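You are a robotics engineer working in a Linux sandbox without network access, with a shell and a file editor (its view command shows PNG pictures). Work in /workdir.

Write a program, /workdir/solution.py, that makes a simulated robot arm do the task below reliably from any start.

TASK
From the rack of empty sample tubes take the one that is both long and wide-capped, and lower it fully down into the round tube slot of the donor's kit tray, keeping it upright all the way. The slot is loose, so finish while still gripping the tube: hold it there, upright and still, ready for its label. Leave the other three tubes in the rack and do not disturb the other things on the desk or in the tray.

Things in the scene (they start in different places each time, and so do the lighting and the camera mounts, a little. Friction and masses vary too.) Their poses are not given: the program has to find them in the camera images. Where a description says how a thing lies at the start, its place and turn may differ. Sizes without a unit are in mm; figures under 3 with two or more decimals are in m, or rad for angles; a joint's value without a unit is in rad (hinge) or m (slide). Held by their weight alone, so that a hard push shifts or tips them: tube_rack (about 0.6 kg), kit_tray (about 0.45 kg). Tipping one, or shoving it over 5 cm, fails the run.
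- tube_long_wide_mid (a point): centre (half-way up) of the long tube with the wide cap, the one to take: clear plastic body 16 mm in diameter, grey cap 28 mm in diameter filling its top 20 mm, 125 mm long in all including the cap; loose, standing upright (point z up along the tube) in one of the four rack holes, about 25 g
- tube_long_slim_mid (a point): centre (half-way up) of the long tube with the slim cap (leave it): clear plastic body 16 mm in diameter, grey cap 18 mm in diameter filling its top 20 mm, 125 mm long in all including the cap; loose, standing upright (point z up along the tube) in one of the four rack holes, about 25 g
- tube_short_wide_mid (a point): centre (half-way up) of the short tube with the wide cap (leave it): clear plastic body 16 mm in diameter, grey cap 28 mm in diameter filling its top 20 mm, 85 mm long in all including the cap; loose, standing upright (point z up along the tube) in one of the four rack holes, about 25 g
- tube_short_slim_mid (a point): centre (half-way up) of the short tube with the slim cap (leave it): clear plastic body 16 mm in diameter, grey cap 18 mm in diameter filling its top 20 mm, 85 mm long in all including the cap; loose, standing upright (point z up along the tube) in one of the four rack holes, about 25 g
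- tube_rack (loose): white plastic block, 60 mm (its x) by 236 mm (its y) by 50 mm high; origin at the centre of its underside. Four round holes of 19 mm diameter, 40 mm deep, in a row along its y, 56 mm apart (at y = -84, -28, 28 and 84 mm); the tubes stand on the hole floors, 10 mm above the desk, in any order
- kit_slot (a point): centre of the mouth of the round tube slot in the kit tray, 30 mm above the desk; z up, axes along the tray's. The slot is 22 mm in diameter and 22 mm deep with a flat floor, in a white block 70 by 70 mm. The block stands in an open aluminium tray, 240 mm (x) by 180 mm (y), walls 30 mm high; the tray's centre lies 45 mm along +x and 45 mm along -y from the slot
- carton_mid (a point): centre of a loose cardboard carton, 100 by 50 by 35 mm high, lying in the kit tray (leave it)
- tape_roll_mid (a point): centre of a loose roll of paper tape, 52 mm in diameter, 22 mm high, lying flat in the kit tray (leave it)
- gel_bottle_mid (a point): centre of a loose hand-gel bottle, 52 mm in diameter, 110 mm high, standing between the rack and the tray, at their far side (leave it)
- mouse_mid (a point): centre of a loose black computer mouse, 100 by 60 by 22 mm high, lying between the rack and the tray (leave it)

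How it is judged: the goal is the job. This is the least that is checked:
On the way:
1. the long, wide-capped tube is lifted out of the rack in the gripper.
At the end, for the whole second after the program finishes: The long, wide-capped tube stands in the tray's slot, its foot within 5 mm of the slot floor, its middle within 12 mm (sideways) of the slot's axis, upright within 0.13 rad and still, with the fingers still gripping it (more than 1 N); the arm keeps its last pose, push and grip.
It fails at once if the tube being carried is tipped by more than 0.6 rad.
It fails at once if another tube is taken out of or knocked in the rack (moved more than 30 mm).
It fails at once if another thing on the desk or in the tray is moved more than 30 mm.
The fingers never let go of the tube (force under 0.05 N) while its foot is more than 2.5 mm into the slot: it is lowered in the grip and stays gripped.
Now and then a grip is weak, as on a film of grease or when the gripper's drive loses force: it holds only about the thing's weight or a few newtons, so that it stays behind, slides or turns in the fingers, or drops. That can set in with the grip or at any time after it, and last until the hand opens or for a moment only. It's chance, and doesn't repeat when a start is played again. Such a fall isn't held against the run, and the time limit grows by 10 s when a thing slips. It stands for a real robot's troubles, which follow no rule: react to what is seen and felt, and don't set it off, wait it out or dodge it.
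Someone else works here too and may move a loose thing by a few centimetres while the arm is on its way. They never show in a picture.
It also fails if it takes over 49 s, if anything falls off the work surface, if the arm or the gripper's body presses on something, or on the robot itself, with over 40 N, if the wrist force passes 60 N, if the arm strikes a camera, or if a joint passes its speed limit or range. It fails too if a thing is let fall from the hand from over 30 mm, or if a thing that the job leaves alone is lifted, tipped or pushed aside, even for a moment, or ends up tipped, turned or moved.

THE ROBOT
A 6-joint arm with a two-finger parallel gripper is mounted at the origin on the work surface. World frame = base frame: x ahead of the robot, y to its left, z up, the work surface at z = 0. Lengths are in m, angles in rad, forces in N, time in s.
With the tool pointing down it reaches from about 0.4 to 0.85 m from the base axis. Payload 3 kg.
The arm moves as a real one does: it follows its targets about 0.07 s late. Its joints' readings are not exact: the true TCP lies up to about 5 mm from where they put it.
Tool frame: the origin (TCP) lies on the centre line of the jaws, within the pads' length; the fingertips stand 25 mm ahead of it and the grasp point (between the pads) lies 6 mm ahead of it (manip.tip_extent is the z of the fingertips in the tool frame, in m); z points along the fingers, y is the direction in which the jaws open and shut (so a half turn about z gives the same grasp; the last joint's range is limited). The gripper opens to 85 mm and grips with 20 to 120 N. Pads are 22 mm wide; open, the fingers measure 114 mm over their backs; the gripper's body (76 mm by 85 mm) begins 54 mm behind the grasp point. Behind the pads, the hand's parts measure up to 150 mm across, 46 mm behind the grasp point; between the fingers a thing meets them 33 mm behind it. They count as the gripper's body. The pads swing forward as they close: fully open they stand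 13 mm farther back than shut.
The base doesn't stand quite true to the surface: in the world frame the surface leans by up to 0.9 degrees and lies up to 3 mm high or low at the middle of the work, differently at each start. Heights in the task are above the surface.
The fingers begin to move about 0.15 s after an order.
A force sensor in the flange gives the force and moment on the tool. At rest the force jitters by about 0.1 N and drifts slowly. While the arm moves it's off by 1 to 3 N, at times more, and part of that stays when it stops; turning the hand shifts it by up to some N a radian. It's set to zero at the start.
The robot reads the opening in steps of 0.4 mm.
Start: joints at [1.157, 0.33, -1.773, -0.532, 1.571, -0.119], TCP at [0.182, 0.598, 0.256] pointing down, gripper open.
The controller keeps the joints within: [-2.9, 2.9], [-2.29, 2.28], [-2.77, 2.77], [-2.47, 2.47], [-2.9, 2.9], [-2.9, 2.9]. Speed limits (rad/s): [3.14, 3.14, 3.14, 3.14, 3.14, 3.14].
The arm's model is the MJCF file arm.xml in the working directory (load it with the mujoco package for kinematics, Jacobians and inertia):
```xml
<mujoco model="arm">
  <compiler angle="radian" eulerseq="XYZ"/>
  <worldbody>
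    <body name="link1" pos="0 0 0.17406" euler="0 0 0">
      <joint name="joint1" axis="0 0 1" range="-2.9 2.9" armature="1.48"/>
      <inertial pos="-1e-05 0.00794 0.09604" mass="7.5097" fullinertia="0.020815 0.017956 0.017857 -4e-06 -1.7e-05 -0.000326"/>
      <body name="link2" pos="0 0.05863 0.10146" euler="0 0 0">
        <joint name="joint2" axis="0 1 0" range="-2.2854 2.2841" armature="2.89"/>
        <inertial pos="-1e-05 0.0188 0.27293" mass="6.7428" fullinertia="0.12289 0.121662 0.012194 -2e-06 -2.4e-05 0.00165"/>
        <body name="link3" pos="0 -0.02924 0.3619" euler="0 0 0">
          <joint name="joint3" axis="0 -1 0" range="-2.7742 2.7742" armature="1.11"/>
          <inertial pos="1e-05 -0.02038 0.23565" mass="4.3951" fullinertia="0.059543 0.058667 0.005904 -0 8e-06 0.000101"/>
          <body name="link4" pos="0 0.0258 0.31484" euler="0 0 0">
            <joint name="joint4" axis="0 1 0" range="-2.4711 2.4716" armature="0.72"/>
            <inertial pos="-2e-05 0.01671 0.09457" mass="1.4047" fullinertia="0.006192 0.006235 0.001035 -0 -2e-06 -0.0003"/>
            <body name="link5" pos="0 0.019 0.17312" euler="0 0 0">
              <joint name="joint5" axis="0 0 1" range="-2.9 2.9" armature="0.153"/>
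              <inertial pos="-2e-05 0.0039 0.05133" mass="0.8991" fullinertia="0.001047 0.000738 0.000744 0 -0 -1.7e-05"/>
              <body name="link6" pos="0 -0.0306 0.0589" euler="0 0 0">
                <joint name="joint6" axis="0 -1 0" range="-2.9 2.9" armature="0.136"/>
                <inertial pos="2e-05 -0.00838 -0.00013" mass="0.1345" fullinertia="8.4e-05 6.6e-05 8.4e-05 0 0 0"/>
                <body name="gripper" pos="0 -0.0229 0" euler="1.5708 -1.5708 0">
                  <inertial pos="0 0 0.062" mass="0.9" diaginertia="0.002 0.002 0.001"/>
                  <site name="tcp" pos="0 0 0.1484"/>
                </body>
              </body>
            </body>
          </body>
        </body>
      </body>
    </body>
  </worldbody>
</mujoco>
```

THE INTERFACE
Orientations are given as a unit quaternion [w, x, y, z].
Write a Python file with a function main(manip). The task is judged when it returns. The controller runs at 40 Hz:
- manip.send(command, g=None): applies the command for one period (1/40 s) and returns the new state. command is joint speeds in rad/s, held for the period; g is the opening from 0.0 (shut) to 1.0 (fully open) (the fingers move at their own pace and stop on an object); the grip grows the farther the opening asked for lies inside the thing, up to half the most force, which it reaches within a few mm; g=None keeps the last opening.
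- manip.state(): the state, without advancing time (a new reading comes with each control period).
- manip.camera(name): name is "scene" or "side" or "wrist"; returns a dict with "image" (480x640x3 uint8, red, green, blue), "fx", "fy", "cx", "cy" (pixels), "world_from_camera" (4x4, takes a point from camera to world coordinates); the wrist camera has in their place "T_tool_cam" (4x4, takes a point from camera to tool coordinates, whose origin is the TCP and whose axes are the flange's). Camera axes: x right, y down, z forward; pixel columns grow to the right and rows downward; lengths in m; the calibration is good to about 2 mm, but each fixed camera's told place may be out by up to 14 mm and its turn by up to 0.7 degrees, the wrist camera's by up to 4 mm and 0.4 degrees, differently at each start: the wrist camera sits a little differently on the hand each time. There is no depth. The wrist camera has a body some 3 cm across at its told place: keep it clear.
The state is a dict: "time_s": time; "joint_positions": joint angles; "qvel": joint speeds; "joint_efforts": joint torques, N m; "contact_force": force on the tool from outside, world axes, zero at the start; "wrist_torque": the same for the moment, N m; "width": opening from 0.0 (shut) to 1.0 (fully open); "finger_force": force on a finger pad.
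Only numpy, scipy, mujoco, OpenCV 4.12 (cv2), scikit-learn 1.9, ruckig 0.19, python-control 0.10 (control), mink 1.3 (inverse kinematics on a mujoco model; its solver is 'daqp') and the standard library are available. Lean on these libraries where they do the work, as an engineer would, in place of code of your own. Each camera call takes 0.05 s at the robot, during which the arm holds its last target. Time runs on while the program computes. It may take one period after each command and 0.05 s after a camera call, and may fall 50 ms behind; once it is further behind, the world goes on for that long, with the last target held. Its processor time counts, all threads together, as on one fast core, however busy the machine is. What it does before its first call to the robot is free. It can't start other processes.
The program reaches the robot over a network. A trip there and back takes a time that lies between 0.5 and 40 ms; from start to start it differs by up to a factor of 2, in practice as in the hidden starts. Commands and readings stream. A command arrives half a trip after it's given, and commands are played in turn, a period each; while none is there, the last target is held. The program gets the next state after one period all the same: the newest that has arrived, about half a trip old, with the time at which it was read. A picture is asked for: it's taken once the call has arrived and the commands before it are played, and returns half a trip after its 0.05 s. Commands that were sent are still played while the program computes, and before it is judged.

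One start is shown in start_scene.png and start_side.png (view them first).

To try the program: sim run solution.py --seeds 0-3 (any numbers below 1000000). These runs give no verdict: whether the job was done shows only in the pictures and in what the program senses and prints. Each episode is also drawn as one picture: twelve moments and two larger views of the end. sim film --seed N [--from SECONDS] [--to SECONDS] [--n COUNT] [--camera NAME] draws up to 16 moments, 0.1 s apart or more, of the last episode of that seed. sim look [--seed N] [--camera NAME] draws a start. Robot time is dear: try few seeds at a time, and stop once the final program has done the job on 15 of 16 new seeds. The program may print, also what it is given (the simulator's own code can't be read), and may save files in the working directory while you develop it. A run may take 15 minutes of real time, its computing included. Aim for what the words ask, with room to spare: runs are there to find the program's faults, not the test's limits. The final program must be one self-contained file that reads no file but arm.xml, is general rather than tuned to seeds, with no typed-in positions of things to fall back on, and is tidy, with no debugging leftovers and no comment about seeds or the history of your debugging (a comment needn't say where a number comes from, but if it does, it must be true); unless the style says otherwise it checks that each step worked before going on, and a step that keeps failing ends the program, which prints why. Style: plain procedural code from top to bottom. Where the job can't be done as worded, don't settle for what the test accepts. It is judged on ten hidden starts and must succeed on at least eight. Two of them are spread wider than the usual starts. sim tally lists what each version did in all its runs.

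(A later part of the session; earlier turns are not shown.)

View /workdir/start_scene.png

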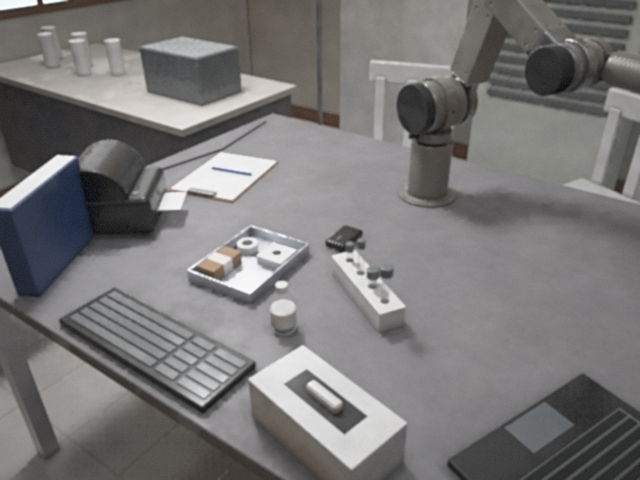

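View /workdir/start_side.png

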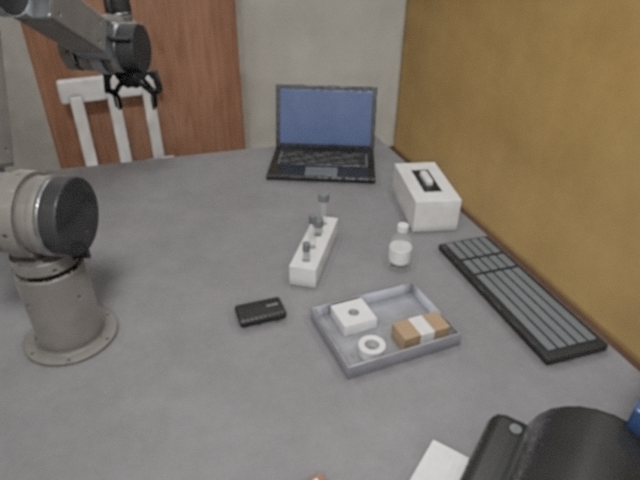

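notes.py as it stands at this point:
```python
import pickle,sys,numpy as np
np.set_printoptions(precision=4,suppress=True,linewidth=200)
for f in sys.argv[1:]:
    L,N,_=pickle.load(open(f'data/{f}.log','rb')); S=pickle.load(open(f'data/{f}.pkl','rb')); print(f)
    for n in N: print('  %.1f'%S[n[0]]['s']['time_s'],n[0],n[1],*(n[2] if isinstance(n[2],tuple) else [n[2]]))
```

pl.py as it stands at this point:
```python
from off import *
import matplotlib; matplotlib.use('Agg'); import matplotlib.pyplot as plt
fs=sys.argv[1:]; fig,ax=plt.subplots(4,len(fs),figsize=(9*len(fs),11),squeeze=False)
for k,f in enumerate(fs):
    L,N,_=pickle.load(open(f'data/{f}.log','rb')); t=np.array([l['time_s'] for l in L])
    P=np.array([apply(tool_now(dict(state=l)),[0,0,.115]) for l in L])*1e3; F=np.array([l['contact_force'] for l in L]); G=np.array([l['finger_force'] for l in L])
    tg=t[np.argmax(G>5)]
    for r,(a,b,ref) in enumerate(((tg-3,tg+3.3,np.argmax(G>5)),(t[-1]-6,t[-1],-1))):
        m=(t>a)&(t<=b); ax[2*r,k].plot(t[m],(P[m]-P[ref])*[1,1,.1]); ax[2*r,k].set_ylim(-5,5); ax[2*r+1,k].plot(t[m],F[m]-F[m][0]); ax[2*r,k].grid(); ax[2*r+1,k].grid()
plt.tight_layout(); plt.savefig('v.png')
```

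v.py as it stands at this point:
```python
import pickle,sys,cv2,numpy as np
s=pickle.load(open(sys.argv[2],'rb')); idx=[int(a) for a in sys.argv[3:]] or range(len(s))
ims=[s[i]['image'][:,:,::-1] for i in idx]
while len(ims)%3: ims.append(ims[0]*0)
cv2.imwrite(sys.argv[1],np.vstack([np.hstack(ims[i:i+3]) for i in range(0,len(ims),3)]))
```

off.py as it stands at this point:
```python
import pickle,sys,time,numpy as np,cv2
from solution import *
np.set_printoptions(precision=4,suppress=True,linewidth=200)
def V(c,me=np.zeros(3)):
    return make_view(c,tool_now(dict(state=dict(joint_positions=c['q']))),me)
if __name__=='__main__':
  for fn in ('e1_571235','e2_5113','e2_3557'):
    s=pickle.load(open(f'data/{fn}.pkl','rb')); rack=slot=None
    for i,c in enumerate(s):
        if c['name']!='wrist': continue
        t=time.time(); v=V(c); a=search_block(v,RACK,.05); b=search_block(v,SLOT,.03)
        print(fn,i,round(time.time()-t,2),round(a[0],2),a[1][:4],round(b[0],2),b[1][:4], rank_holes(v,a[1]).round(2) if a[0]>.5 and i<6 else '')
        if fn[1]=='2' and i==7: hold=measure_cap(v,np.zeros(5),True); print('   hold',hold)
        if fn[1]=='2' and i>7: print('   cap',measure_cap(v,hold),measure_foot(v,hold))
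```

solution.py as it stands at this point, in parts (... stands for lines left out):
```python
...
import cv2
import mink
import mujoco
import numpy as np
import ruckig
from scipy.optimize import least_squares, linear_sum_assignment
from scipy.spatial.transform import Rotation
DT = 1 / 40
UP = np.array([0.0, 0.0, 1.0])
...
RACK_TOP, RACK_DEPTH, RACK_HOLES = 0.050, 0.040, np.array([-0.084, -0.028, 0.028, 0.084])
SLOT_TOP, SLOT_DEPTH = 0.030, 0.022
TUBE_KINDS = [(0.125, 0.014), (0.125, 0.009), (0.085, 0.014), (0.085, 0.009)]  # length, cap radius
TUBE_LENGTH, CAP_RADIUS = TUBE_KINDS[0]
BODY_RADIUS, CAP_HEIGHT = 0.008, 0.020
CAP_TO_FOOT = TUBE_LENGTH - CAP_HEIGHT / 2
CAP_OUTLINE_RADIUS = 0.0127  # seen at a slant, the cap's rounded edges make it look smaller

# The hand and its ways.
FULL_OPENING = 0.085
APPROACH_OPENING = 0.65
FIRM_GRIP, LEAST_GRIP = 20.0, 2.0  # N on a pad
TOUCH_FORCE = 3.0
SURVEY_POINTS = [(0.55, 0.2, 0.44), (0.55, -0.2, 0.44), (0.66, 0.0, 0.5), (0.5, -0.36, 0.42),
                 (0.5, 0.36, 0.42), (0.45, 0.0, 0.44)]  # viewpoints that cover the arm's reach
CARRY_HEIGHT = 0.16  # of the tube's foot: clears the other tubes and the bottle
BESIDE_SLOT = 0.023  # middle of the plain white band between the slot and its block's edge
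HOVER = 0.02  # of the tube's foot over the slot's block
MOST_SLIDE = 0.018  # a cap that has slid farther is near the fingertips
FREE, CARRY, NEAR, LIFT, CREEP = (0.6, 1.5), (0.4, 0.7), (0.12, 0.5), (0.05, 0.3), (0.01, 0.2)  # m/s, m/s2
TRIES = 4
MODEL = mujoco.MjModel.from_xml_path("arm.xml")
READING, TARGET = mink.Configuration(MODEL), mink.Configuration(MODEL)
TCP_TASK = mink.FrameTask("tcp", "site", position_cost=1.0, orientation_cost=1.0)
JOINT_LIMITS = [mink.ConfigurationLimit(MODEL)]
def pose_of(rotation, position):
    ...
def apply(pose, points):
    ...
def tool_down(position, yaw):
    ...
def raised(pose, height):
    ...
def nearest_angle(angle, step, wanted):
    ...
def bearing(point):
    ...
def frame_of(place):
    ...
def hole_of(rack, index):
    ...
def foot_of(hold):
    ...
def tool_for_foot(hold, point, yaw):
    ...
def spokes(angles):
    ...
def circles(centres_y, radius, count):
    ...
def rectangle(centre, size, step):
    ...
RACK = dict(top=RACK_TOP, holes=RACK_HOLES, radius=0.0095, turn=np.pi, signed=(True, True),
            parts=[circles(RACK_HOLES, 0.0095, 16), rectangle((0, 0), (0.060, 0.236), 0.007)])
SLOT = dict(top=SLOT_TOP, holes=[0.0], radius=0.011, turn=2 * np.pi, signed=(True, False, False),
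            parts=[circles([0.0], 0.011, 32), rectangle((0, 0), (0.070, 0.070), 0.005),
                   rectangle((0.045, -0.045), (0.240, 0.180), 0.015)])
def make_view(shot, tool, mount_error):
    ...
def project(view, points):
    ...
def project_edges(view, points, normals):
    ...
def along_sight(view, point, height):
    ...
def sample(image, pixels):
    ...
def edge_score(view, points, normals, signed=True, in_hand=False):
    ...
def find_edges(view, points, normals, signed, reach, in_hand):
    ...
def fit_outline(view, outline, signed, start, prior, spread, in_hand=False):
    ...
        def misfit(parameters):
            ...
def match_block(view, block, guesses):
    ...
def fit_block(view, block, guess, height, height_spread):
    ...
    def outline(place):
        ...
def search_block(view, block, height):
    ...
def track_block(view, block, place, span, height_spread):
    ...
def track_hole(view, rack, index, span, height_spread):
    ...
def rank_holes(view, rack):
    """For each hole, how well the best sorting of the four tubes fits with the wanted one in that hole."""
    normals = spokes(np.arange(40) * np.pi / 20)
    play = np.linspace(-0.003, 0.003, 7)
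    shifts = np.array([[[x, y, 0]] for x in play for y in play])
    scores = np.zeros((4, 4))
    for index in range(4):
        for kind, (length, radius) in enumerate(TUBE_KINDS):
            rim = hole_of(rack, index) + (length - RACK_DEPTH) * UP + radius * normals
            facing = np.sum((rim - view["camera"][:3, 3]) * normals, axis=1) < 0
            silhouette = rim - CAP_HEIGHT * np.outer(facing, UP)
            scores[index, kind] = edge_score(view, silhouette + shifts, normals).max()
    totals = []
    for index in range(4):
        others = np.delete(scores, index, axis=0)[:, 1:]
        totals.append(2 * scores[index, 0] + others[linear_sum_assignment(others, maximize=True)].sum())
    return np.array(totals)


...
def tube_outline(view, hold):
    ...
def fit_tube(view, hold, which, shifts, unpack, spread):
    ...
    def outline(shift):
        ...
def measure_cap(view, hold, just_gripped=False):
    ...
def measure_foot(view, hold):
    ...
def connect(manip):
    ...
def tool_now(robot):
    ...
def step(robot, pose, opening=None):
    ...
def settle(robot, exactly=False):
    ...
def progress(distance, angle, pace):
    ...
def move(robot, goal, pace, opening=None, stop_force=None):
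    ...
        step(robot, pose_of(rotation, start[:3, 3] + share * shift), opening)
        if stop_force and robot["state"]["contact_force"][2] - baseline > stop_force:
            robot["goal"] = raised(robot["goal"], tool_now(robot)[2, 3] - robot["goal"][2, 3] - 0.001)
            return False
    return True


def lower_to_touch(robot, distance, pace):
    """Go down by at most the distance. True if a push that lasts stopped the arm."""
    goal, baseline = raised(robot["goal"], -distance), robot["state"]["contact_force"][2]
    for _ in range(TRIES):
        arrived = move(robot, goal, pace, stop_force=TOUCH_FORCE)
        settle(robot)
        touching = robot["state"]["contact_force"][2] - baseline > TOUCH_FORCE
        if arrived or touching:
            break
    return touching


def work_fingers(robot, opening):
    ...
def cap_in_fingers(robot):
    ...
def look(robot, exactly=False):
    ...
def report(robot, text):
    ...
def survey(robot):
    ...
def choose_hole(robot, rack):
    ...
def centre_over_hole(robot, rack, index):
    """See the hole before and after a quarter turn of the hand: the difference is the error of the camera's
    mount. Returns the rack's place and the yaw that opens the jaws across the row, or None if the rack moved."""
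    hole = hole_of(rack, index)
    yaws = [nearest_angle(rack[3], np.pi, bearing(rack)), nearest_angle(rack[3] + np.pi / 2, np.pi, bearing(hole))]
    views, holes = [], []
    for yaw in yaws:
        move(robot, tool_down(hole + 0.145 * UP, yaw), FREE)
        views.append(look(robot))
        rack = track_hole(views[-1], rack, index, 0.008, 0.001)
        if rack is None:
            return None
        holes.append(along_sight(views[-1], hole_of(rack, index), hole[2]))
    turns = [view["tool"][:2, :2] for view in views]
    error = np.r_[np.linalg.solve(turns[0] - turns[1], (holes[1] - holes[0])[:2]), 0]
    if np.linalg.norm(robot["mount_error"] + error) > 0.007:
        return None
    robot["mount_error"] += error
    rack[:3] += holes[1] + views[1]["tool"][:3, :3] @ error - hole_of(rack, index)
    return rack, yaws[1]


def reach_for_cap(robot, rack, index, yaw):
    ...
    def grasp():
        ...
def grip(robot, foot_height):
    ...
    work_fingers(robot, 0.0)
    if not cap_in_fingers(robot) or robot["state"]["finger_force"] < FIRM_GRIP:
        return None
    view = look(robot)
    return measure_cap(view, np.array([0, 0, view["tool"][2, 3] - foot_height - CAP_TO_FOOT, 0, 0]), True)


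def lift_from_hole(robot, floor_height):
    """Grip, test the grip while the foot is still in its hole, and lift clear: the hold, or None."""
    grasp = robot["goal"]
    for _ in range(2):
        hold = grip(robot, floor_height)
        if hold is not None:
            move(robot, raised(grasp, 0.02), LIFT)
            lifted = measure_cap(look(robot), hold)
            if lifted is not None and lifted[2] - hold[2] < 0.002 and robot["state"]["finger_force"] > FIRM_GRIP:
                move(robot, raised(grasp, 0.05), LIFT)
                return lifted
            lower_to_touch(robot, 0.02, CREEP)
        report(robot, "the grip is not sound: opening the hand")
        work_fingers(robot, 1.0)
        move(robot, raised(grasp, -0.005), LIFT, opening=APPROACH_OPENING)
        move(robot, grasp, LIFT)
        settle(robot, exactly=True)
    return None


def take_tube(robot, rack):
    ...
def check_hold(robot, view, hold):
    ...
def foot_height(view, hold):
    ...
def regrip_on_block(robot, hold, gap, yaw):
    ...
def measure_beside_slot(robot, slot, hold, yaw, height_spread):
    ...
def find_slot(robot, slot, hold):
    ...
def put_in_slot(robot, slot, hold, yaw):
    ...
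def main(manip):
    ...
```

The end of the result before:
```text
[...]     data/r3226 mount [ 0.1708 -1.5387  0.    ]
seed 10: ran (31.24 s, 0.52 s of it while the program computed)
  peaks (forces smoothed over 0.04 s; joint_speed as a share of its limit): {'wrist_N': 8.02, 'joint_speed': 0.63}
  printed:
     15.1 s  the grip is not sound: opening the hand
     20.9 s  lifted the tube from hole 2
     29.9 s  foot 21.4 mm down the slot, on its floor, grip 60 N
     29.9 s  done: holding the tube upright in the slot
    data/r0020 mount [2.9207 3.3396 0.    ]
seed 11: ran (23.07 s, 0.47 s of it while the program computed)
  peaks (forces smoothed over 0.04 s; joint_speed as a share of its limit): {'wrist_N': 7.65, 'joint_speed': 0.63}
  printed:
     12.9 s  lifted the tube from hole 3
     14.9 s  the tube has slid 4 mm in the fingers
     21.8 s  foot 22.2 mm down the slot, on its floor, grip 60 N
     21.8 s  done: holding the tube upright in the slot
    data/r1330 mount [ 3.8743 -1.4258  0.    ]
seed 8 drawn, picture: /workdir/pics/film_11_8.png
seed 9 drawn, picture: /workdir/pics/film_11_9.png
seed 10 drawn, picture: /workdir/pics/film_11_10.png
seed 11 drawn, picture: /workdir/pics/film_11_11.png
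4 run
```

```bash
cd /workdir; python notes.py r0020 r1330; python pl.py r9255 r1330; python v.py v2.png data/r0020.pkl 6 7 8 9 10 11 12 13 14; python - <<'E'
import pickle
for f,a,b in (('r0020',10,19),('r1330',10,16)):
    L=pickle.load(open(f'/workdir/data/{f}.log','rb'))[0]
    print([(round(l['time_s'],1),round(l['finger_force'],1),round(l['width']*85,1)) for l in L[::6] if a<l['time_s']<b])
E
```

View /workdir/v.png

View /workdir/v2.png

```text
r0020
  1.8 0 search_block 0.59 [0.6059 0.1598 0.0468 2.9774]
  1.8 0 search_block 0.69 [ 0.3956 -0.2442  0.0282  0.1948]
  3.4 1 search_block 0.7 [0.6083 0.1617 0.0501 2.9793]
  3.4 1 search_block 0.82 [ 0.3989 -0.2418  0.0298  0.2023]
  5.0 2 search_block 0.62 [0.6066 0.1606 0.0467 2.9772]
  5.0 2 rank_holes [2.4894 3.6038 2.3365 2.4106]
  6.1 3 track_block 0.69 [ 0.6076  0.1605  0.0479  2.9772  0.0006 -0.0019  0.0004]
  7.6 4 track_block 0.71 [ 0.6059  0.1547  0.0473  2.9774  0.001  -0.0005  0.0003]
  8.5 5 track_block 0.74 [ 0.6098  0.1568  0.0473  2.9765  0.0016 -0.0003  0.0003]
  11.2 6 track_block 0.75 [ 0.6104  0.1572  0.0481  2.9767  0.0022 -0.0005  0.0003]
  11.8 7 fit_tube 0.81 [ 0.4391  0.3253 -0.0801  0.4391  0.3253]
  12.8 8 fit_tube 0.82 [ 0.4391  0.3253 18.8215  0.4391  0.3253]
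  18.2 9 fit_tube 0.81 [-0.3603  0.3727 -0.1791 -0.3603  0.3727]
  19.1 10 fit_tube 0.82 [-0.3603  0.3727 -0.2988 -0.3603  0.3727]
  23.2 11 fit_tube 0.73 [-0.3603  0.3728 -0.1292 -0.3603  0.3728]
  23.2 11 search_block 0.81 [ 0.4012 -0.245   0.026   0.201 ]
  24.5 12 fit_tube 0.74 [-0.3603  0.3728 -0.193  -0.3603  0.3728]
  24.5 12 track_block 0.74 [ 0.4019 -0.2458  0.0272  0.2018 -0.0006 -0.0002  0.0001]
  24.5 12 fit_tube 0.56 [-0.3603  0.3728 -0.193  -0.8204  0.1022]
  26.5 13 fit_tube 0.75 [-0.3603  0.3728 -0.2357 -0.8204  0.1022]
  26.5 13 track_block 0.73 [ 0.4019 -0.2459  0.0272  0.1999 -0.0004  0.001   0.0002]
  29.9 14 fit_tube 0.77 [-0.3603  0.3728 -0.1685 -0.8204  0.1022]
r1330
  1.7 0 search_block 0.69 [0.4945 0.2431 0.0426 2.5725]
  1.7 0 search_block 0.75 [ 0.4233 -0.1758  0.0302  6.0561]
  3.2 1 search_block 0.6 [0.4936 0.2453 0.0413 2.5756]
  3.2 1 rank_holes [2.5059 3.1676 3.8437 2.4579]
  4.4 2 track_block 0.63 [ 0.495   0.2462  0.0421  2.5712 -0.0033  0.0023  0.0003]
  6.0 3 track_block 0.67 [ 0.498   0.2416  0.0414  2.5755 -0.0046  0.0016  0.0005]
  6.8 4 track_block 0.67 [ 0.4989  0.2459  0.0414  2.5757 -0.0033  0.0013  0.0005]
  9.4 5 track_block 0.58 [ 0.4992  0.2465  0.0419  2.5759  0.0029 -0.0021  0.0004]
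  10.1 6 fit_tube 0.78 [ 0.9379 -1.3833  0.2573  0.9379 -1.3833]
  11.1 7 fit_tube 0.79 [ 0.9379 -1.3833  0.0432  0.9379 -1.3833]
  14.9 8 fit_tube 0.76 [ 0.9379 -1.3833  3.959   0.9379 -1.3833]
  14.9 8 search_block 0.78 [ 0.43   -0.1723  0.0236  6.0462]
  16.3 9 fit_tube 0.76 [ 0.9379 -1.3833  3.9524  0.9379 -1.3833]
  16.3 9 track_block 0.74 [ 0.4296 -0.1713  0.0238  6.0545 -0.0005 -0.0019  0.0002]
  16.3 9 fit_tube 0.72 [ 0.9379 -1.3833  3.9524 -0.455   0.0451]
  18.2 10 fit_tube 0.77 [ 0.9379 -1.3833  3.8999 -0.455   0.0451]
  18.2 10 track_block 0.73 [ 0.4301 -0.1714  0.024   6.0551  0.0009  0.0012  0.0003]
  21.8 11 fit_tube 0.77 [ 0.938  -1.3833  3.8977 -0.455   0.0451]
[(10.1, 0.0, 55.3), (10.2, 0.0, 55.3), (10.4, 0.0, 55.3), (10.5, 0.0, 55.3), (10.7, 0.0, 55.3), (10.8, 0.0, 55.3), (11.0, 0.0, 55.3), (11.2, 0.0, 55.3), (11.4, 0.0, 50.7), (11.5, 0.1, 28.3), (11.7, 58.8, 26.2), (11.9, 1.9, 28.0), (12.0, 0.6, 28.0), (12.2, 1.0, 27.6), (12.3, 0.6, 27.6), (12.5, 0.5, 27.6), (12.6, 0.5, 27.6), (12.8, 0.6, 27.6), (13.0, 0.6, 27.6), (13.1, 0.6, 27.6), (13.3, 0.8, 27.6), (13.4, 0.6, 27.6), (13.6, 0.7, 27.6), (13.7, 0.3, 27.6), (13.9, 0.6, 27.6), (14.0, 0.6, 27.6), (14.2, 0.7, 27.6), (14.3, 0.8, 27.6), (14.5, 0.6, 27.6), (14.6, 0.6, 27.6), (14.8, 0.6, 27.6), (14.9, 0.6, 27.6), (15.1, 0.4, 27.6), (15.2, 0.6, 27.6), (15.4, 0.0, 39.3), (15.5, 0.0, 61.7), (15.7, 0.0, 81.9), (15.8, 0.0, 85.0), (16.0, 0.0, 83.6), (16.1, 0.0, 63.4), (16.3, 0.0, 55.3), (16.4, 0.0, 55.3), (16.6, 0.0, 55.3), (16.7, 0.0, 55.3), (16.9, 0.0, 55.3), (17.0, 0.0, 55.3), (17.2, 0.0, 55.3), (17.3, 0.0, 55.3), (17.5, 0.0, 55.3), (17.6, 0.0, 55.3), (17.8, 0.0, 35.8), (17.9, 58.7, 26.2), (18.1, 58.7, 26.2), (18.3, 58.8, 26.2), (18.4, 58.9, 26.2), (18.6, 58.9, 26.2), (18.8, 58.9, 26.2), (18.9, 58.9, 26.2)]
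[(10.0, 58.8, 26.2), (10.2, 58.8, 26.2), (10.4, 58.8, 26.2), (10.5, 58.8, 26.2), (10.7, 58.8, 26.2), (10.8, 58.8, 26.2), (11.0, 58.8, 26.2), (11.2, 58.8, 26.2), (11.3, 58.8, 26.2), (11.5, 58.8, 26.2), (11.7, 58.8, 26.2), (11.8, 58.8, 26.2), (11.9, 58.8, 26.2), (12.1, 58.8, 26.2), (12.2, 58.9, 26.2), (12.4, 58.9, 26.2), (12.6, 58.9, 26.2), (12.7, 58.8, 26.2), (12.8, 58.8, 26.2), (13.0, 58.9, 26.2), (13.2, 58.9, 26.2), (13.3, 58.8, 26.2), (13.4, 58.9, 26.2), (13.6, 58.9, 26.2), (13.8, 1.7, 28.0), (13.9, 58.9, 26.2), (14.1, 58.9, 26.2), (14.2, 58.9, 26.2), (14.3, 58.9, 26.2), (14.5, 58.9, 26.2), (14.7, 58.9, 26.2), (14.8, 58.9, 26.2), (15.1, 58.9, 26.2), (15.3, 58.9, 26.2), (15.4, 58.9, 26.2), (15.6, 58.9, 26.2), (15.7, 58.9, 26.2), (15.9, 58.9, 26.2)]
```

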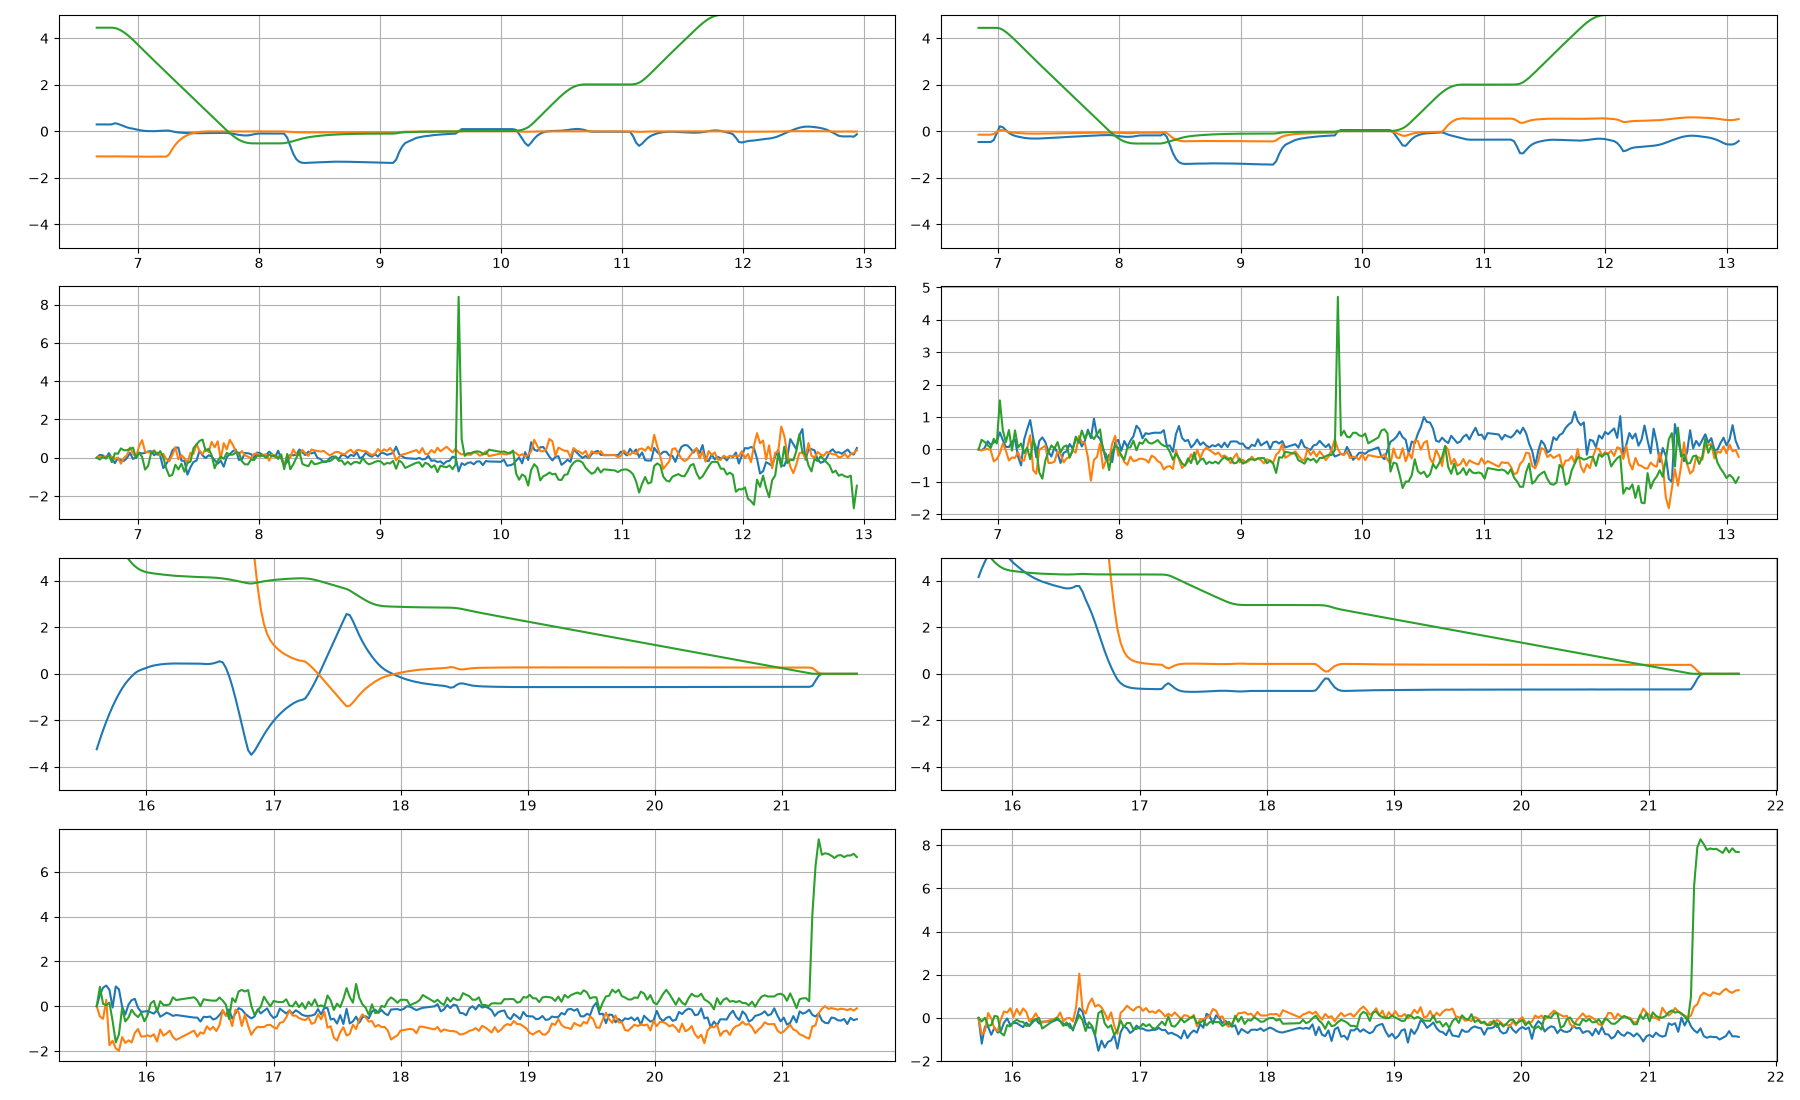

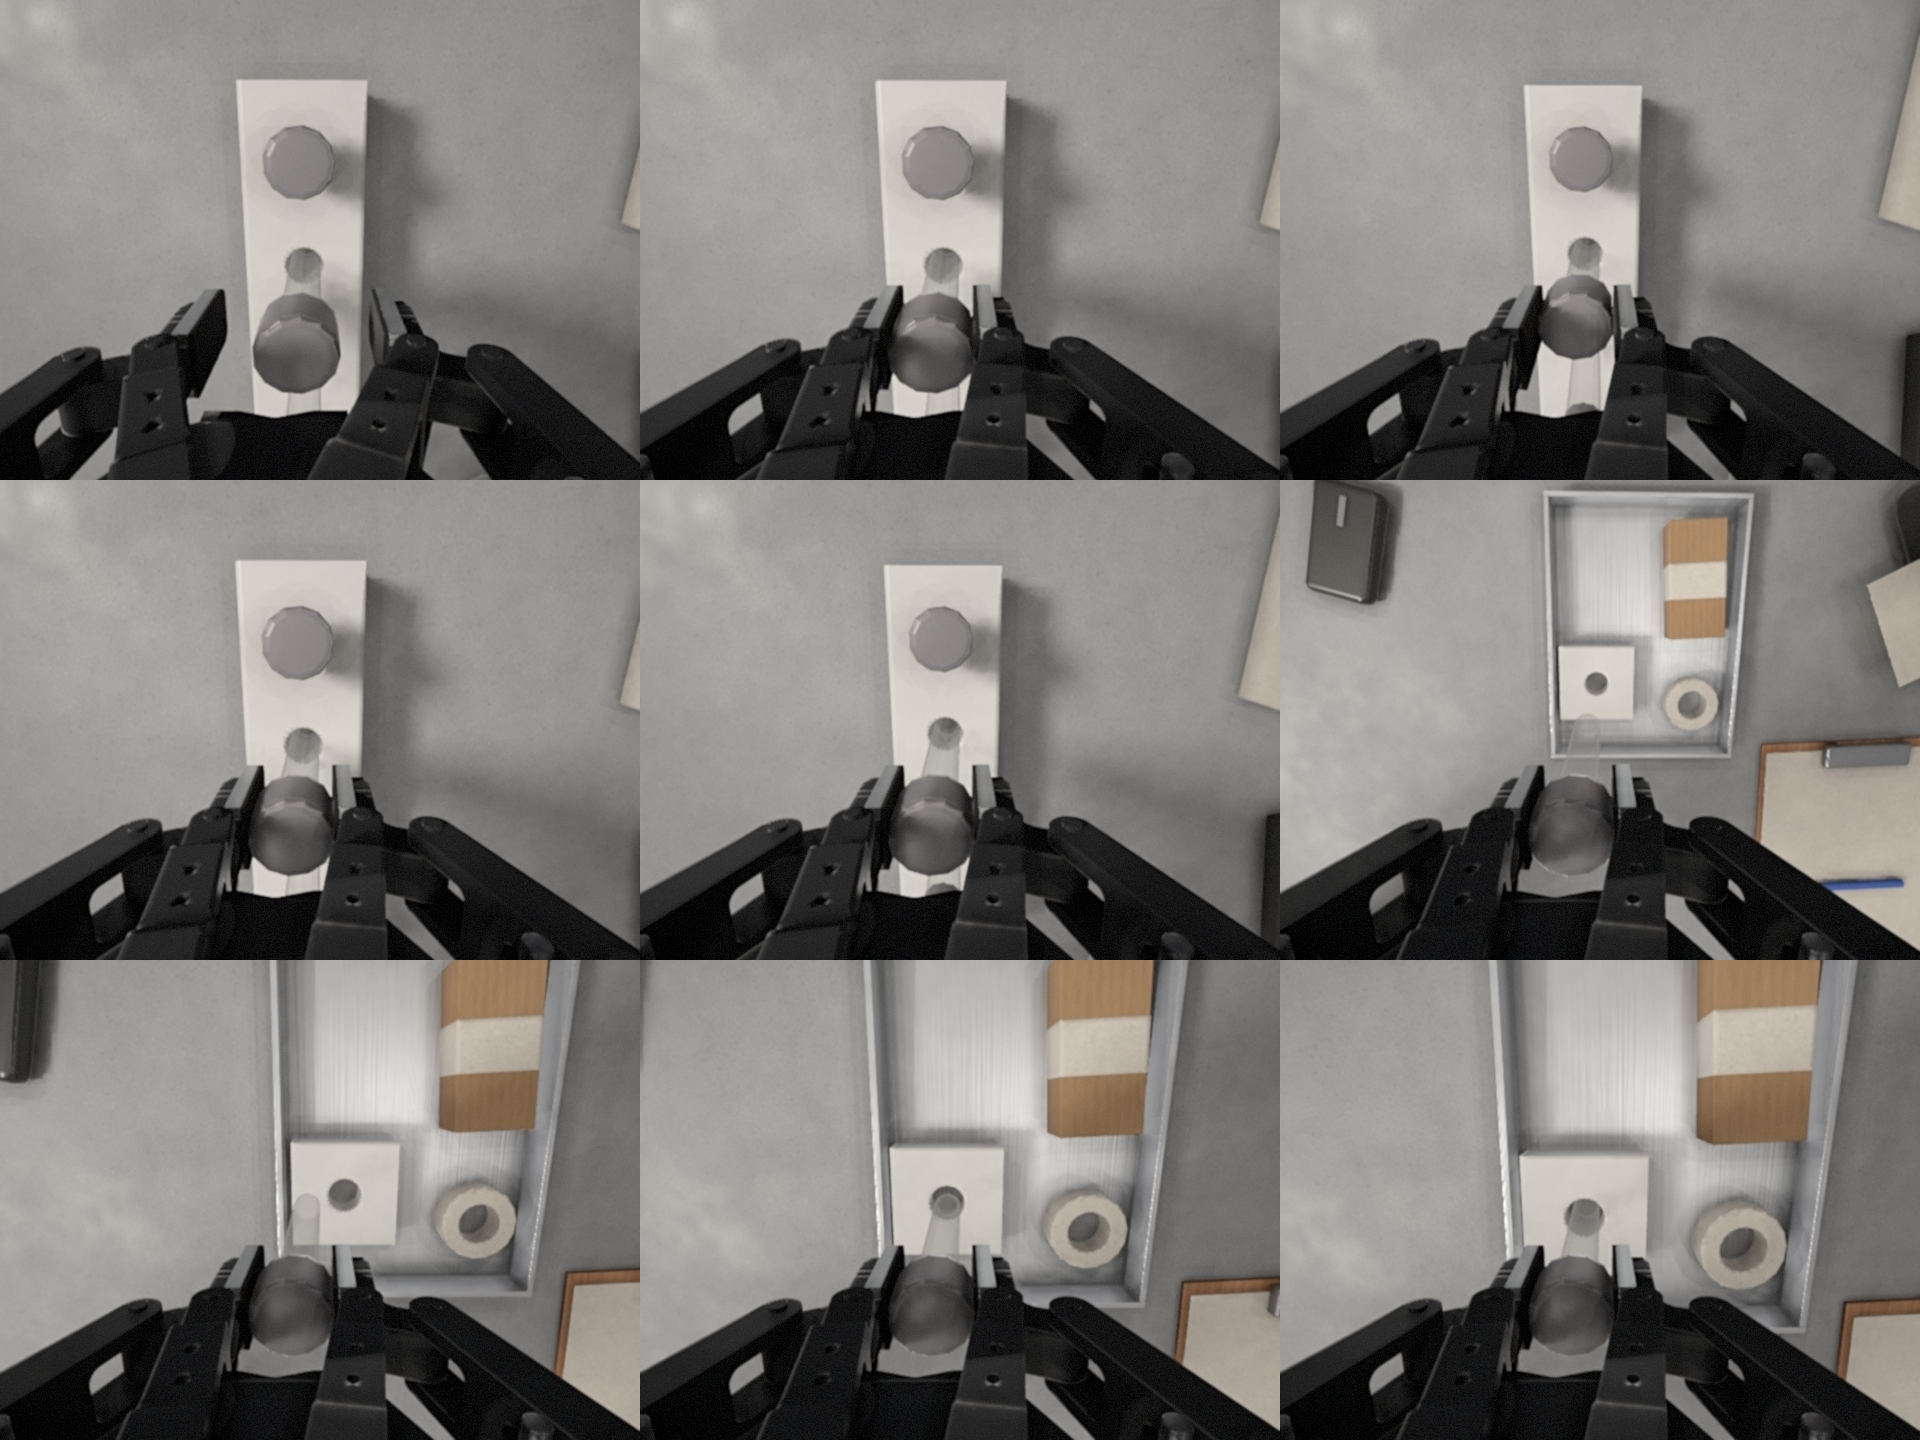

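```bash
cd /workdir; cat > t4.py <<'E'
from off import *
f,a,b=sys.argv[1],float(sys.argv[2]),float(sys.argv[3])
for l in pickle.load(open(f'data/{f}.log','rb'))[0]:
    if a<l['time_s']<b: print(round(l['time_s'],3),round(l['finger_force'],2),round(l['width']*85,1),(tool_now(dict(state=l))[:3,3]*1e3).round(1),l['contact_force'].round(1))
E
python t4.py r1330 13.5 14.0; python t4.py r0020 11.5 12.3
```

```text
13.525 58.86 26.2 [472.7 146.1 277.3] [-2.4 -0.2  1.1]
13.55 58.86 26.2 [471.6 137.7 277.5] [-2.7  0.1  0.8]
13.575 58.86 26.2 [470.5 128.9 277.7] [-1.4  0.2  0.3]
13.6 58.86 26.2 [469.3 119.7 277.9] [-3.2  1.3 -0.1]
13.625 44.85 26.6 [468.  110.3 278.1] [-2.5  1.7  0.2]
13.65 18.24 27.3 [466.6 100.6 278.1] [-2.1 -0.4  0.5]
13.675 7.77 27.6 [465.   90.8 278.1] [-2.   1.4 -0.1]
13.7 3.33 27.6 [463.5  80.9 278. ] [-3.1  1.1  0.6]
13.725 2.27 28.0 [462.  71. 278.] [-2.9  1.6  1. ]
13.75 1.71 28.0 [460.5  61.1 278.1] [-3.2  1.1  0.4]
13.775 1.6 28.0 [459.   51.1 278.1] [-2.2  2.8  0.5]
13.8 58.93 26.2 [457.5  41.2 278.1] [-3.6  2.6  1. ]
13.825 58.84 26.2 [456.   31.3 278.1] [-3.3  2.6 -0.1]
13.85 58.85 26.2 [454.5  21.3 278.1] [-1.5  2.1  0.6]
13.875 58.85 26.2 [453.   11.4 278.1] [ 0.2  2.2 -0.2]
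13.9 58.86 26.2 [451.5   1.5 278.1] [-0.8  2.3 -0.4]
13.925 58.86 26.2 [449.9  -8.4 278.1] [-2.4  2.7 -0.2]
13.95 58.86 26.2 [448.4 -18.3 278.1] [-1.4  2.  -1.5]
13.975 58.86 26.2 [446.9 -28.3 278.1] [-0.8  2.3 -1.1]
11.508 0.14 28.3 [614.7 184.3 122.8] [-0.1 -0.4 -0.2]
11.533 58.82 26.2 [614.8 184.3 123. ] [-0.5  0.1  3.3]
11.558 58.79 26.2 [614.9 184.3 123.1] [-0.4 -0.5  0.2]
11.583 58.78 26.2 [614.9 184.3 123.1] [-0.3 -0.4  0.2]
11.608 58.79 26.2 [614.9 184.3 123.1] [-0.3 -0.3  0.1]
11.633 58.79 26.2 [614.9 184.3 123.1] [-0.3 -0.4  0.3]
11.658 58.79 26.2 [614.9 184.3 123.1] [-0.3 -0.5  0.1]
11.683 58.79 26.2 [614.9 184.3 123.1] [-0.4 -0.5  0.2]
11.708 58.79 26.2 [614.9 184.3 123.1] [-0.4 -0.4  0.1]
11.733 58.79 26.2 [614.9 184.3 123.1] [-0.4 -0.6  0.1]
11.758 58.79 26.2 [614.9 184.3 123.1] [-0.4 -0.5  0.1]
11.783 32.61 26.6 [614.8 184.3 123.1] [-0.1 -0.3 -0.5]
11.867 1.92 28.0 [614.8 184.3 123.1] [-0.1 -0.4 -0.6]
11.892 0.93 28.0 [614.8 184.3 123.1] [-0.2 -0.4 -0.4]
11.917 0.85 28.0 [614.9 184.3 123.1] [-0.3 -0.3 -0.4]
11.942 0.62 28.0 [614.8 184.3 123.1] [ 0.  -0.4 -0.6]
11.967 0.6 28.0 [614.8 184.3 123.1] [-0.1 -0.3 -0.4]
11.992 0.6 28.0 [614.8 184.3 123.2] [ 0.2 -0.6 -0.5]
12.017 0.61 28.0 [614.7 184.3 123.4] [ 0.  -0.1 -0.7]
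12.042 0.64 28.0 [614.6 184.3 123.7] [ 0.3 -0.3 -0.8]
12.067 0.66 28.0 [614.4 184.3 124.3] [ 0.   0.1 -0.8]
12.092 0.58 28.0 [614.4 184.3 125. ] [-0.1 -0.4 -0.7]
12.117 0.22 28.0 [614.5 184.3 126.1] [ 0.1 -0.2 -0.1]
12.142 0.13 27.6 [614.6 184.3 127.3] [ 0.4 -0.8 -0.5]
12.167 0.99 27.6 [614.7 184.3 128.6] [ 0.2 -0.9  0. ]
12.192 0.78 27.6 [614.7 184.3 129.9] [ 0.3 -1.1 -0.1]
12.217 0.67 27.6 [614.8 184.3 131.2] [ 0.6 -1.4 -0.1]
12.242 0.65 27.6 [614.8 184.3 132.5] [-0.2 -1.  -0.2]
12.267 0.63 27.6 [614.8 184.3 133.8] [-0.  -1.1 -0.3]
12.292 0.62 27.6 [614.8 184.3 135.1] [-0.4 -1.4 -0.6]
```

```bash
cd /workdir; python - <<'E'
s=open('solution.py').read()
def between(a,b,new):
    global s
    i=s.index(a); j=s.index(b,i) if b else len(s); s=s[:i]+new+s[j:]
def rep(a,b):
    global s
    assert s.count(a)==1,a
    s=s.replace(a,b)
between("# The hand and its ways.","MODEL = ",'''# The hand.
FULL_OPENING = 0.085
APPROACH_OPENING = 0.65  # share of the full opening
FIRM_GRIP, WEAK_GRIP, LEAST_GRIP = 20.0, 5.0, 1.0  # N on a pad
TOUCH_FORCE = 3.0
MOST_SLIDE = 0.018  # a cap that has slid farther is near the fingertips

# The way.
SURVEY_POINTS = [(0.53, 0.2, 0.46), (0.53, -0.2, 0.46), (0.66, 0.0, 0.5), (0.48, -0.36, 0.42),
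                 (0.48, 0.36, 0.42), (0.44, 0.0, 0.44)]  # viewpoints that cover the arm's reach ahead
CARRY_HEIGHT = 0.16  # of the tube's foot: clears the other tubes and the bottle
HOVER = 0.024  # of the tube's foot over the slot's block
BESIDE_SLOT = 0.023  # middle of the plain white band between the slot and its block's edge
FREE, NEAR, LIFT, CREEP = (0.6, 1.5), (0.15, 0.6), (0.05, 0.3), (0.014, 0.2)  # m/s, m/s2
TRIES = 4

''')
between("def move(","def lower_to_touch(",'''def move_through(robot, goals, pace, opening=None, stop_force=None):
    """Move in straight legs, rounding the corners by starting each leg 0.3 s before the last one ends.
    False if an upward push of stop_force cut the move short."""
    start, baseline = robot["goal"], robot["state"]["contact_force"][2]
    legs, begin = [], 0
    for before, after in zip([start] + goals, goals):
        shift = after[:3, 3] - before[:3, 3]
        turn = Rotation.from_matrix(after[:3, :3] @ before[:3, :3].T).as_rotvec()
        shares = [0.0] * begin + progress(np.linalg.norm(shift), np.linalg.norm(turn), pace)
        legs.append((shift, turn, shares))
        begin = max(begin, len(shares) - round(0.3 / DT))
    for tick in range(max(len(shares) for _, _, shares in legs)):
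        pose = start
        for shift, turn, shares in legs:
            share = shares[tick] if tick < len(shares) else 1.0
            pose = pose_of(Rotation.from_rotvec(share * turn).as_matrix() @ pose[:3, :3], pose[:3, 3] + share * shift)
        step(robot, pose, opening)
        if stop_force and robot["state"]["contact_force"][2] - baseline > stop_force:
            robot["goal"] = raised(pose, tool_now(robot)[2, 3] - pose[2, 3] - 0.001)
            return False
    return True


def move(robot, goal, pace, opening=None, stop_force=None):
    return move_through(robot, [goal], pace, opening, stop_force)


''')
rep("> 0.62:","> 0.58:")
rep('''    """For each hole, how well the best sorting of the four tubes fits with the wanted one in that hole."""''',
    '''    """For each hole, how well the best sorting of the four tubes fits with the wanted one in that hole;
    zero where no cap like the wanted one shows."""''')
rep("return np.array(totals)","return np.where(scores[:, 0] > 0.35, totals, 0.0)")
between("def lift_from_hole(",None,'''def start_lift(robot, floor_height):
    """Grip, and test the grip by a lift that leaves the foot in its hole: the hold, or None."""
    grasp = robot["goal"]
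    for _ in range(2):
        hold = grip(robot, floor_height)
        if hold is not None:
            move(robot, raised(grasp, 0.022), LIFT)
            lifted = measure_cap(look(robot), hold)
            if lifted is not None and lifted[2] - hold[2] < 0.003 and robot["state"]["finger_force"] > FIRM_GRIP:
                return lifted
            lower_to_touch(robot, 0.022, CREEP)
        report(robot, "the grip is not sound: opening the hand")
        work_fingers(robot, 1.0)
        move(robot, raised(grasp, -0.005), LIFT, opening=APPROACH_OPENING)
        move(robot, grasp, LIFT)
        settle(robot, exactly=True)
    return None


def beside_slot(slot, hold, yaw, side=1):
    """The tool pose that hangs the foot over the white band beside the slot."""
    across = spokes([yaw + side * np.pi / 2])[0]
    return tool_for_foot(hold, slot[:3] + BESIDE_SLOT * across + HOVER * UP, yaw)


def carry(robot, slot, hold, yaw):
    """Draw the tube straight up out of its hole and bring it beside the slot. Returns the hand's new yaw."""
    yaw = nearest_angle(slot[3], np.pi / 2, (yaw + bearing(slot)) / 2)
    move(robot, raised(robot["goal"], 0.022), NEAR)
    start, end = robot["goal"], beside_slot(slot, hold, yaw)
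    corners = [raised(pose, CARRY_HEIGHT - apply(pose, foot_of(hold))[2]) for pose in (start, end)]
    move_through(robot, corners + [end], FREE, stop_force=12.0)
    return yaw


def fetch_tube(robot, rack, slot):
    """Take the wanted tube from the rack and bring it beside the slot: (slot, hold, yaw)."""
    for _ in range(TRIES):
        rack, index = choose_hole(robot, rack)
        placed, yaw = centre_over_hole(robot, rack, index)
        if placed is not None:
            placed = reach_for_cap(robot, placed, index, yaw)
        if placed is None:
            report(robot, "the rack is not where it was seen: looking again")
        else:
            hold = start_lift(robot, hole_of(placed, index)[2] - RACK_DEPTH)
            if hold is not None:
                report(robot, f"lifting the tube from hole {index + 1}")
                corrected = slot.copy()  # the survey saw it before the mount's error was known
                corrected[:3] += apply(tool_down(np.zeros(3), 0.0), robot["mount_error"])
                yaw = carry(robot, corrected, hold, yaw)
                if cap_in_fingers(robot):
                    return corrected, hold, yaw
                report(robot, "the tube slipped out of the fingers: looking for it in the rack")
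        move(robot, raised(robot["goal"], 0.22 - robot["goal"][2, 3]), NEAR, opening=APPROACH_OPENING)
    raise RuntimeError("the tube could not be taken from the rack")


def look_at_tube(robot, hold, exactly=False):
    """Take a picture and see how far the cap has slid: (view, hold, where the foot is)."""
    view = look(robot, exactly)
    seen = measure_cap(view, hold) if cap_in_fingers(robot) else None
    if seen is None:
        raise RuntimeError("the tube is no longer in the fingers")
    if abs(seen[2] - hold[2]) > 0.002:
        report(robot, f"the tube has slid {1000 * (seen[2] - hold[2]):.0f} mm in the fingers")
    return view, seen, apply(view["tool"], foot_of(seen))


def regrip_on_block(robot, hold, gap, yaw):
    """Stand the tube on the flat top of the slot's block, gap below its foot, and take a fresh grip."""
    report(robot, "standing the tube on the slot's block for a fresh grip")
    lower_to_touch(robot, gap + 0.005, (0.025, 0.3))
    _, _, foot = look_at_tube(robot, hold)
    for _ in range(2):
        work_fingers(robot, 1.0)
        move(robot, tool_down(foot + CAP_TO_FOOT * UP, yaw), LIFT, opening=APPROACH_OPENING)
        settle(robot, exactly=True)
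        hold = grip(robot, foot[2])
        if hold is not None:
            return hold
    raise RuntimeError("the tube could not be gripped again")


def measure_beside_slot(robot, slot, hold, yaw, height_spread):
    """See the foot and the slot in one picture, so that the camera's errors cancel, and make sure
    of the grip: (slot, hold, yaw)."""
    for attempt in range(1, 2 * TRIES + 1):
        view, hold, foot = look_at_tube(robot, hold)
        found = track_block(view, SLOT, slot, 0.009, height_spread)
        if found is None:
            report(robot, "the slot is not where it was seen: looking again")
            move(robot, raised(robot["goal"], 0.07), NEAR)
            view, hold, _ = look_at_tube(robot, hold)
            score, slot = search_block(view, SLOT, slot[2])
            if score < 0.5:
                raise RuntimeError("the tray's slot is no longer to be seen")
        else:
            slot = found
            off_band = abs(np.linalg.norm((foot - slot[:3])[:2]) - BESIDE_SLOT)
            seen = measure_foot(view, hold) if off_band < 0.003 else None
            upright = seen is not None and np.linalg.norm(seen[3:] - hold[3:]) < 0.004
            hold = hold if seen is None else seen
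            if robot["state"]["finger_force"] > WEAK_GRIP and hold[2] < MOST_SLIDE:
                if upright:
                    return slot, hold, yaw
            elif off_band < 0.006 and (seen is None or upright):
                hold = regrip_on_block(robot, hold, foot[2] - slot[2], yaw)
        yaw = nearest_angle(slot[3], np.pi / 2, yaw)
        move(robot, beside_slot(slot, hold, yaw, 1 if attempt < TRIES else -1), NEAR, stop_force=10.0)
    raise RuntimeError("the tube's foot and the slot could not be measured")


def draw_out_of_slot(robot, slot, hold, foot):
    """Lift the foot clear. The hand must not open in the slot, so a tube that stays behind ends the job."""
    move(robot, raised(robot["goal"], 0.008), LIFT)
    _, seen, foot = look_at_tube(robot, hold)
    if seen[2] - hold[2] > 0.004 and foot[2] < slot[2] - 0.002:
        lower_to_touch(robot, 0.008, CREEP)
        raise RuntimeError("the grip has failed with the tube in the slot")
    move(robot, raised(robot["goal"], slot[2] + 0.015 - foot[2]), LIFT)
    return seen


def put_in_slot(robot, slot, hold, yaw):
    """Line the foot up with the slot and lower it until it is felt on the floor."""
    height_spread = 0.003
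    for _ in range(TRIES):
        slot, hold, yaw = measure_beside_slot(robot, slot, hold, yaw, height_spread)
        move(robot, tool_for_foot(hold, slot[:3] + 0.016 * UP, yaw), NEAR)
        lower_to_touch(robot, 0.010, (0.03, 0.3))  # also takes up the joints' friction
        view, hold, foot = look_at_tube(robot, hold, exactly=True)
        found = track_block(view, SLOT, slot, 0.002, 0.0002)
        lined_up = found is not None and np.linalg.norm((found[:3] - foot)[:2]) < 0.002
        slid_in = foot[2] < slot[2] - 0.005
        if slid_in or (lined_up and robot["state"]["finger_force"] > WEAK_GRIP):
            touched = lower_to_touch(robot, foot[2] - slot[2] + SLOT_DEPTH + 0.007, CREEP)
            tube_at_start = hold[2]
            view, hold, foot = look_at_tube(robot, hold)
            gave_way = abs(hold[2] - tube_at_start) > 0.001  # a weak grip slides before a touch is felt
            depth, force = slot[2] - foot[2], robot["state"]["finger_force"]
            on_floor = depth > SLOT_DEPTH - 0.007 and (touched or gave_way)
            report(robot, f"foot {1000 * depth:.1f} mm down the slot, {'on' if on_floor else 'not on'} its floor, "
                          f"grip {force:.1f} N")
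            if on_floor and force > LEAST_GRIP:
                return
            if abs(depth) < 0.007 and track_block(view, SLOT, slot, 0.002, 0.0002) is not None:
                slot[:3], height_spread = along_sight(view, slot[:3], foot[2]), 0.0002  # the rim, by touch
        else:
            report(robot, "not lined up, or the grip is weak: measuring again")
        hold = draw_out_of_slot(robot, slot, hold)
        move(robot, beside_slot(slot, hold, yaw), NEAR)
    raise RuntimeError("the tube would not go down into the slot")


def main(manip):
    robot = connect(manip)
    try:
        rack, slot = survey(robot)
        slot, hold, yaw = fetch_tube(robot, rack, slot)
        put_in_slot(robot, slot, hold, yaw)
        report(robot, "done: holding the tube upright in the slot")
    except RuntimeError as problem:
        report(robot, f"stopped: {problem}")
''')
rep("def draw_out_of_slot(robot, slot, hold, foot)","def draw_out_of_slot(robot, slot, hold)")
rep('''mount. Returns the rack's place and the yaw that opens the jaws across the row, or None if the rack moved."""''',
    '''mount. Returns the rack's place (None if it has moved) and the yaw that opens the jaws across the row."""''')
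rep('''        if rack is None:
            return None
        holes''','''        if rack is None:
            return None, yaws[1]
        holes''')
rep('''> 0.007:
        return None
''','''> 0.008:
        return None, yaws[1]
''')
rep("track_hole(views[-1], rack, index, 0.008, 0.001)","track_hole(views[-1], rack, index, 0.01, 0.001)")
open('solution.py','w').write(s)
E
cat solution.py wrap.py > dev.py; sim run dev.py --seeds 12-15
```

```text
seed 12: ran (20.65 s, 0.39 s of it while the program computed)
  peaks (forces smoothed over 0.04 s; joint_speed as a share of its limit): {'wrist_N': 7.11, 'joint_speed': 0.63}
  printed:
     11.2 s  lifting the tube from hole 4
     19.3 s  the tube has slid -7 mm in the fingers
     19.3 s  foot 22.6 mm down the slot, on its floor, grip 19.8 N
     19.3 s  done: holding the tube upright in the slot
    data/r7777 mount [-0.3177  0.7469  0.    ]
seed 13: ran (19.87 s, 0.33 s of it while the program computed)
  peaks (forces smoothed over 0.04 s; joint_speed as a share of its limit): {'wrist_N': 6.5, 'joint_speed': 0.63}
  printed:
     11.3 s  lifting the tube from hole 1
     18.5 s  foot 22.3 mm down the slot, on its floor, grip 59.5 N
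     18.5 s  done: holding the tube upright in the slot
    data/r1270 mount [ 0.0556 -2.2591  0.    ]
seed 14: ran (26.12 s, 0.46 s of it while the program computed)
  peaks (forces smoothed over 0.04 s; joint_speed as a share of its limit): {'wrist_N': 9.75, 'joint_speed': 0.63}
  printed:
     13.4 s  the grip is not sound: opening the hand
     17.4 s  lifting the tube from hole 1
     24.8 s  foot 21.5 mm down the slot, on its floor, grip 59.8 N
     24.8 s  done: holding the tube upright in the slot
    data/r4149 mount [ 2.3885 -0.5269  0.    ]
seed 15: ran (20.27 s, 0.35 s of it while the program computed)
  peaks (forces smoothed over 0.04 s; joint_speed as a share of its limit): {'wrist_N': 7.02, 'joint_speed': 0.63}
  printed:
     11.0 s  lifting the tube from hole 3
     19.0 s  foot 21.0 mm down the slot, on its floor, grip 59.5 N
     19.0 s  done: holding the tube upright in the slot
    data/r2406 mount [0.7403 4.2319 0.    ]
seed 12 drawn, picture: /workdir/pics/film_15_12.png
seed 13 drawn, picture: /workdir/pics/film_15_13.png
seed 14 drawn, picture: /workdir/pics/film_15_14.png
seed 15 drawn, picture: /workdir/pics/film_15_15.png
4 run
```

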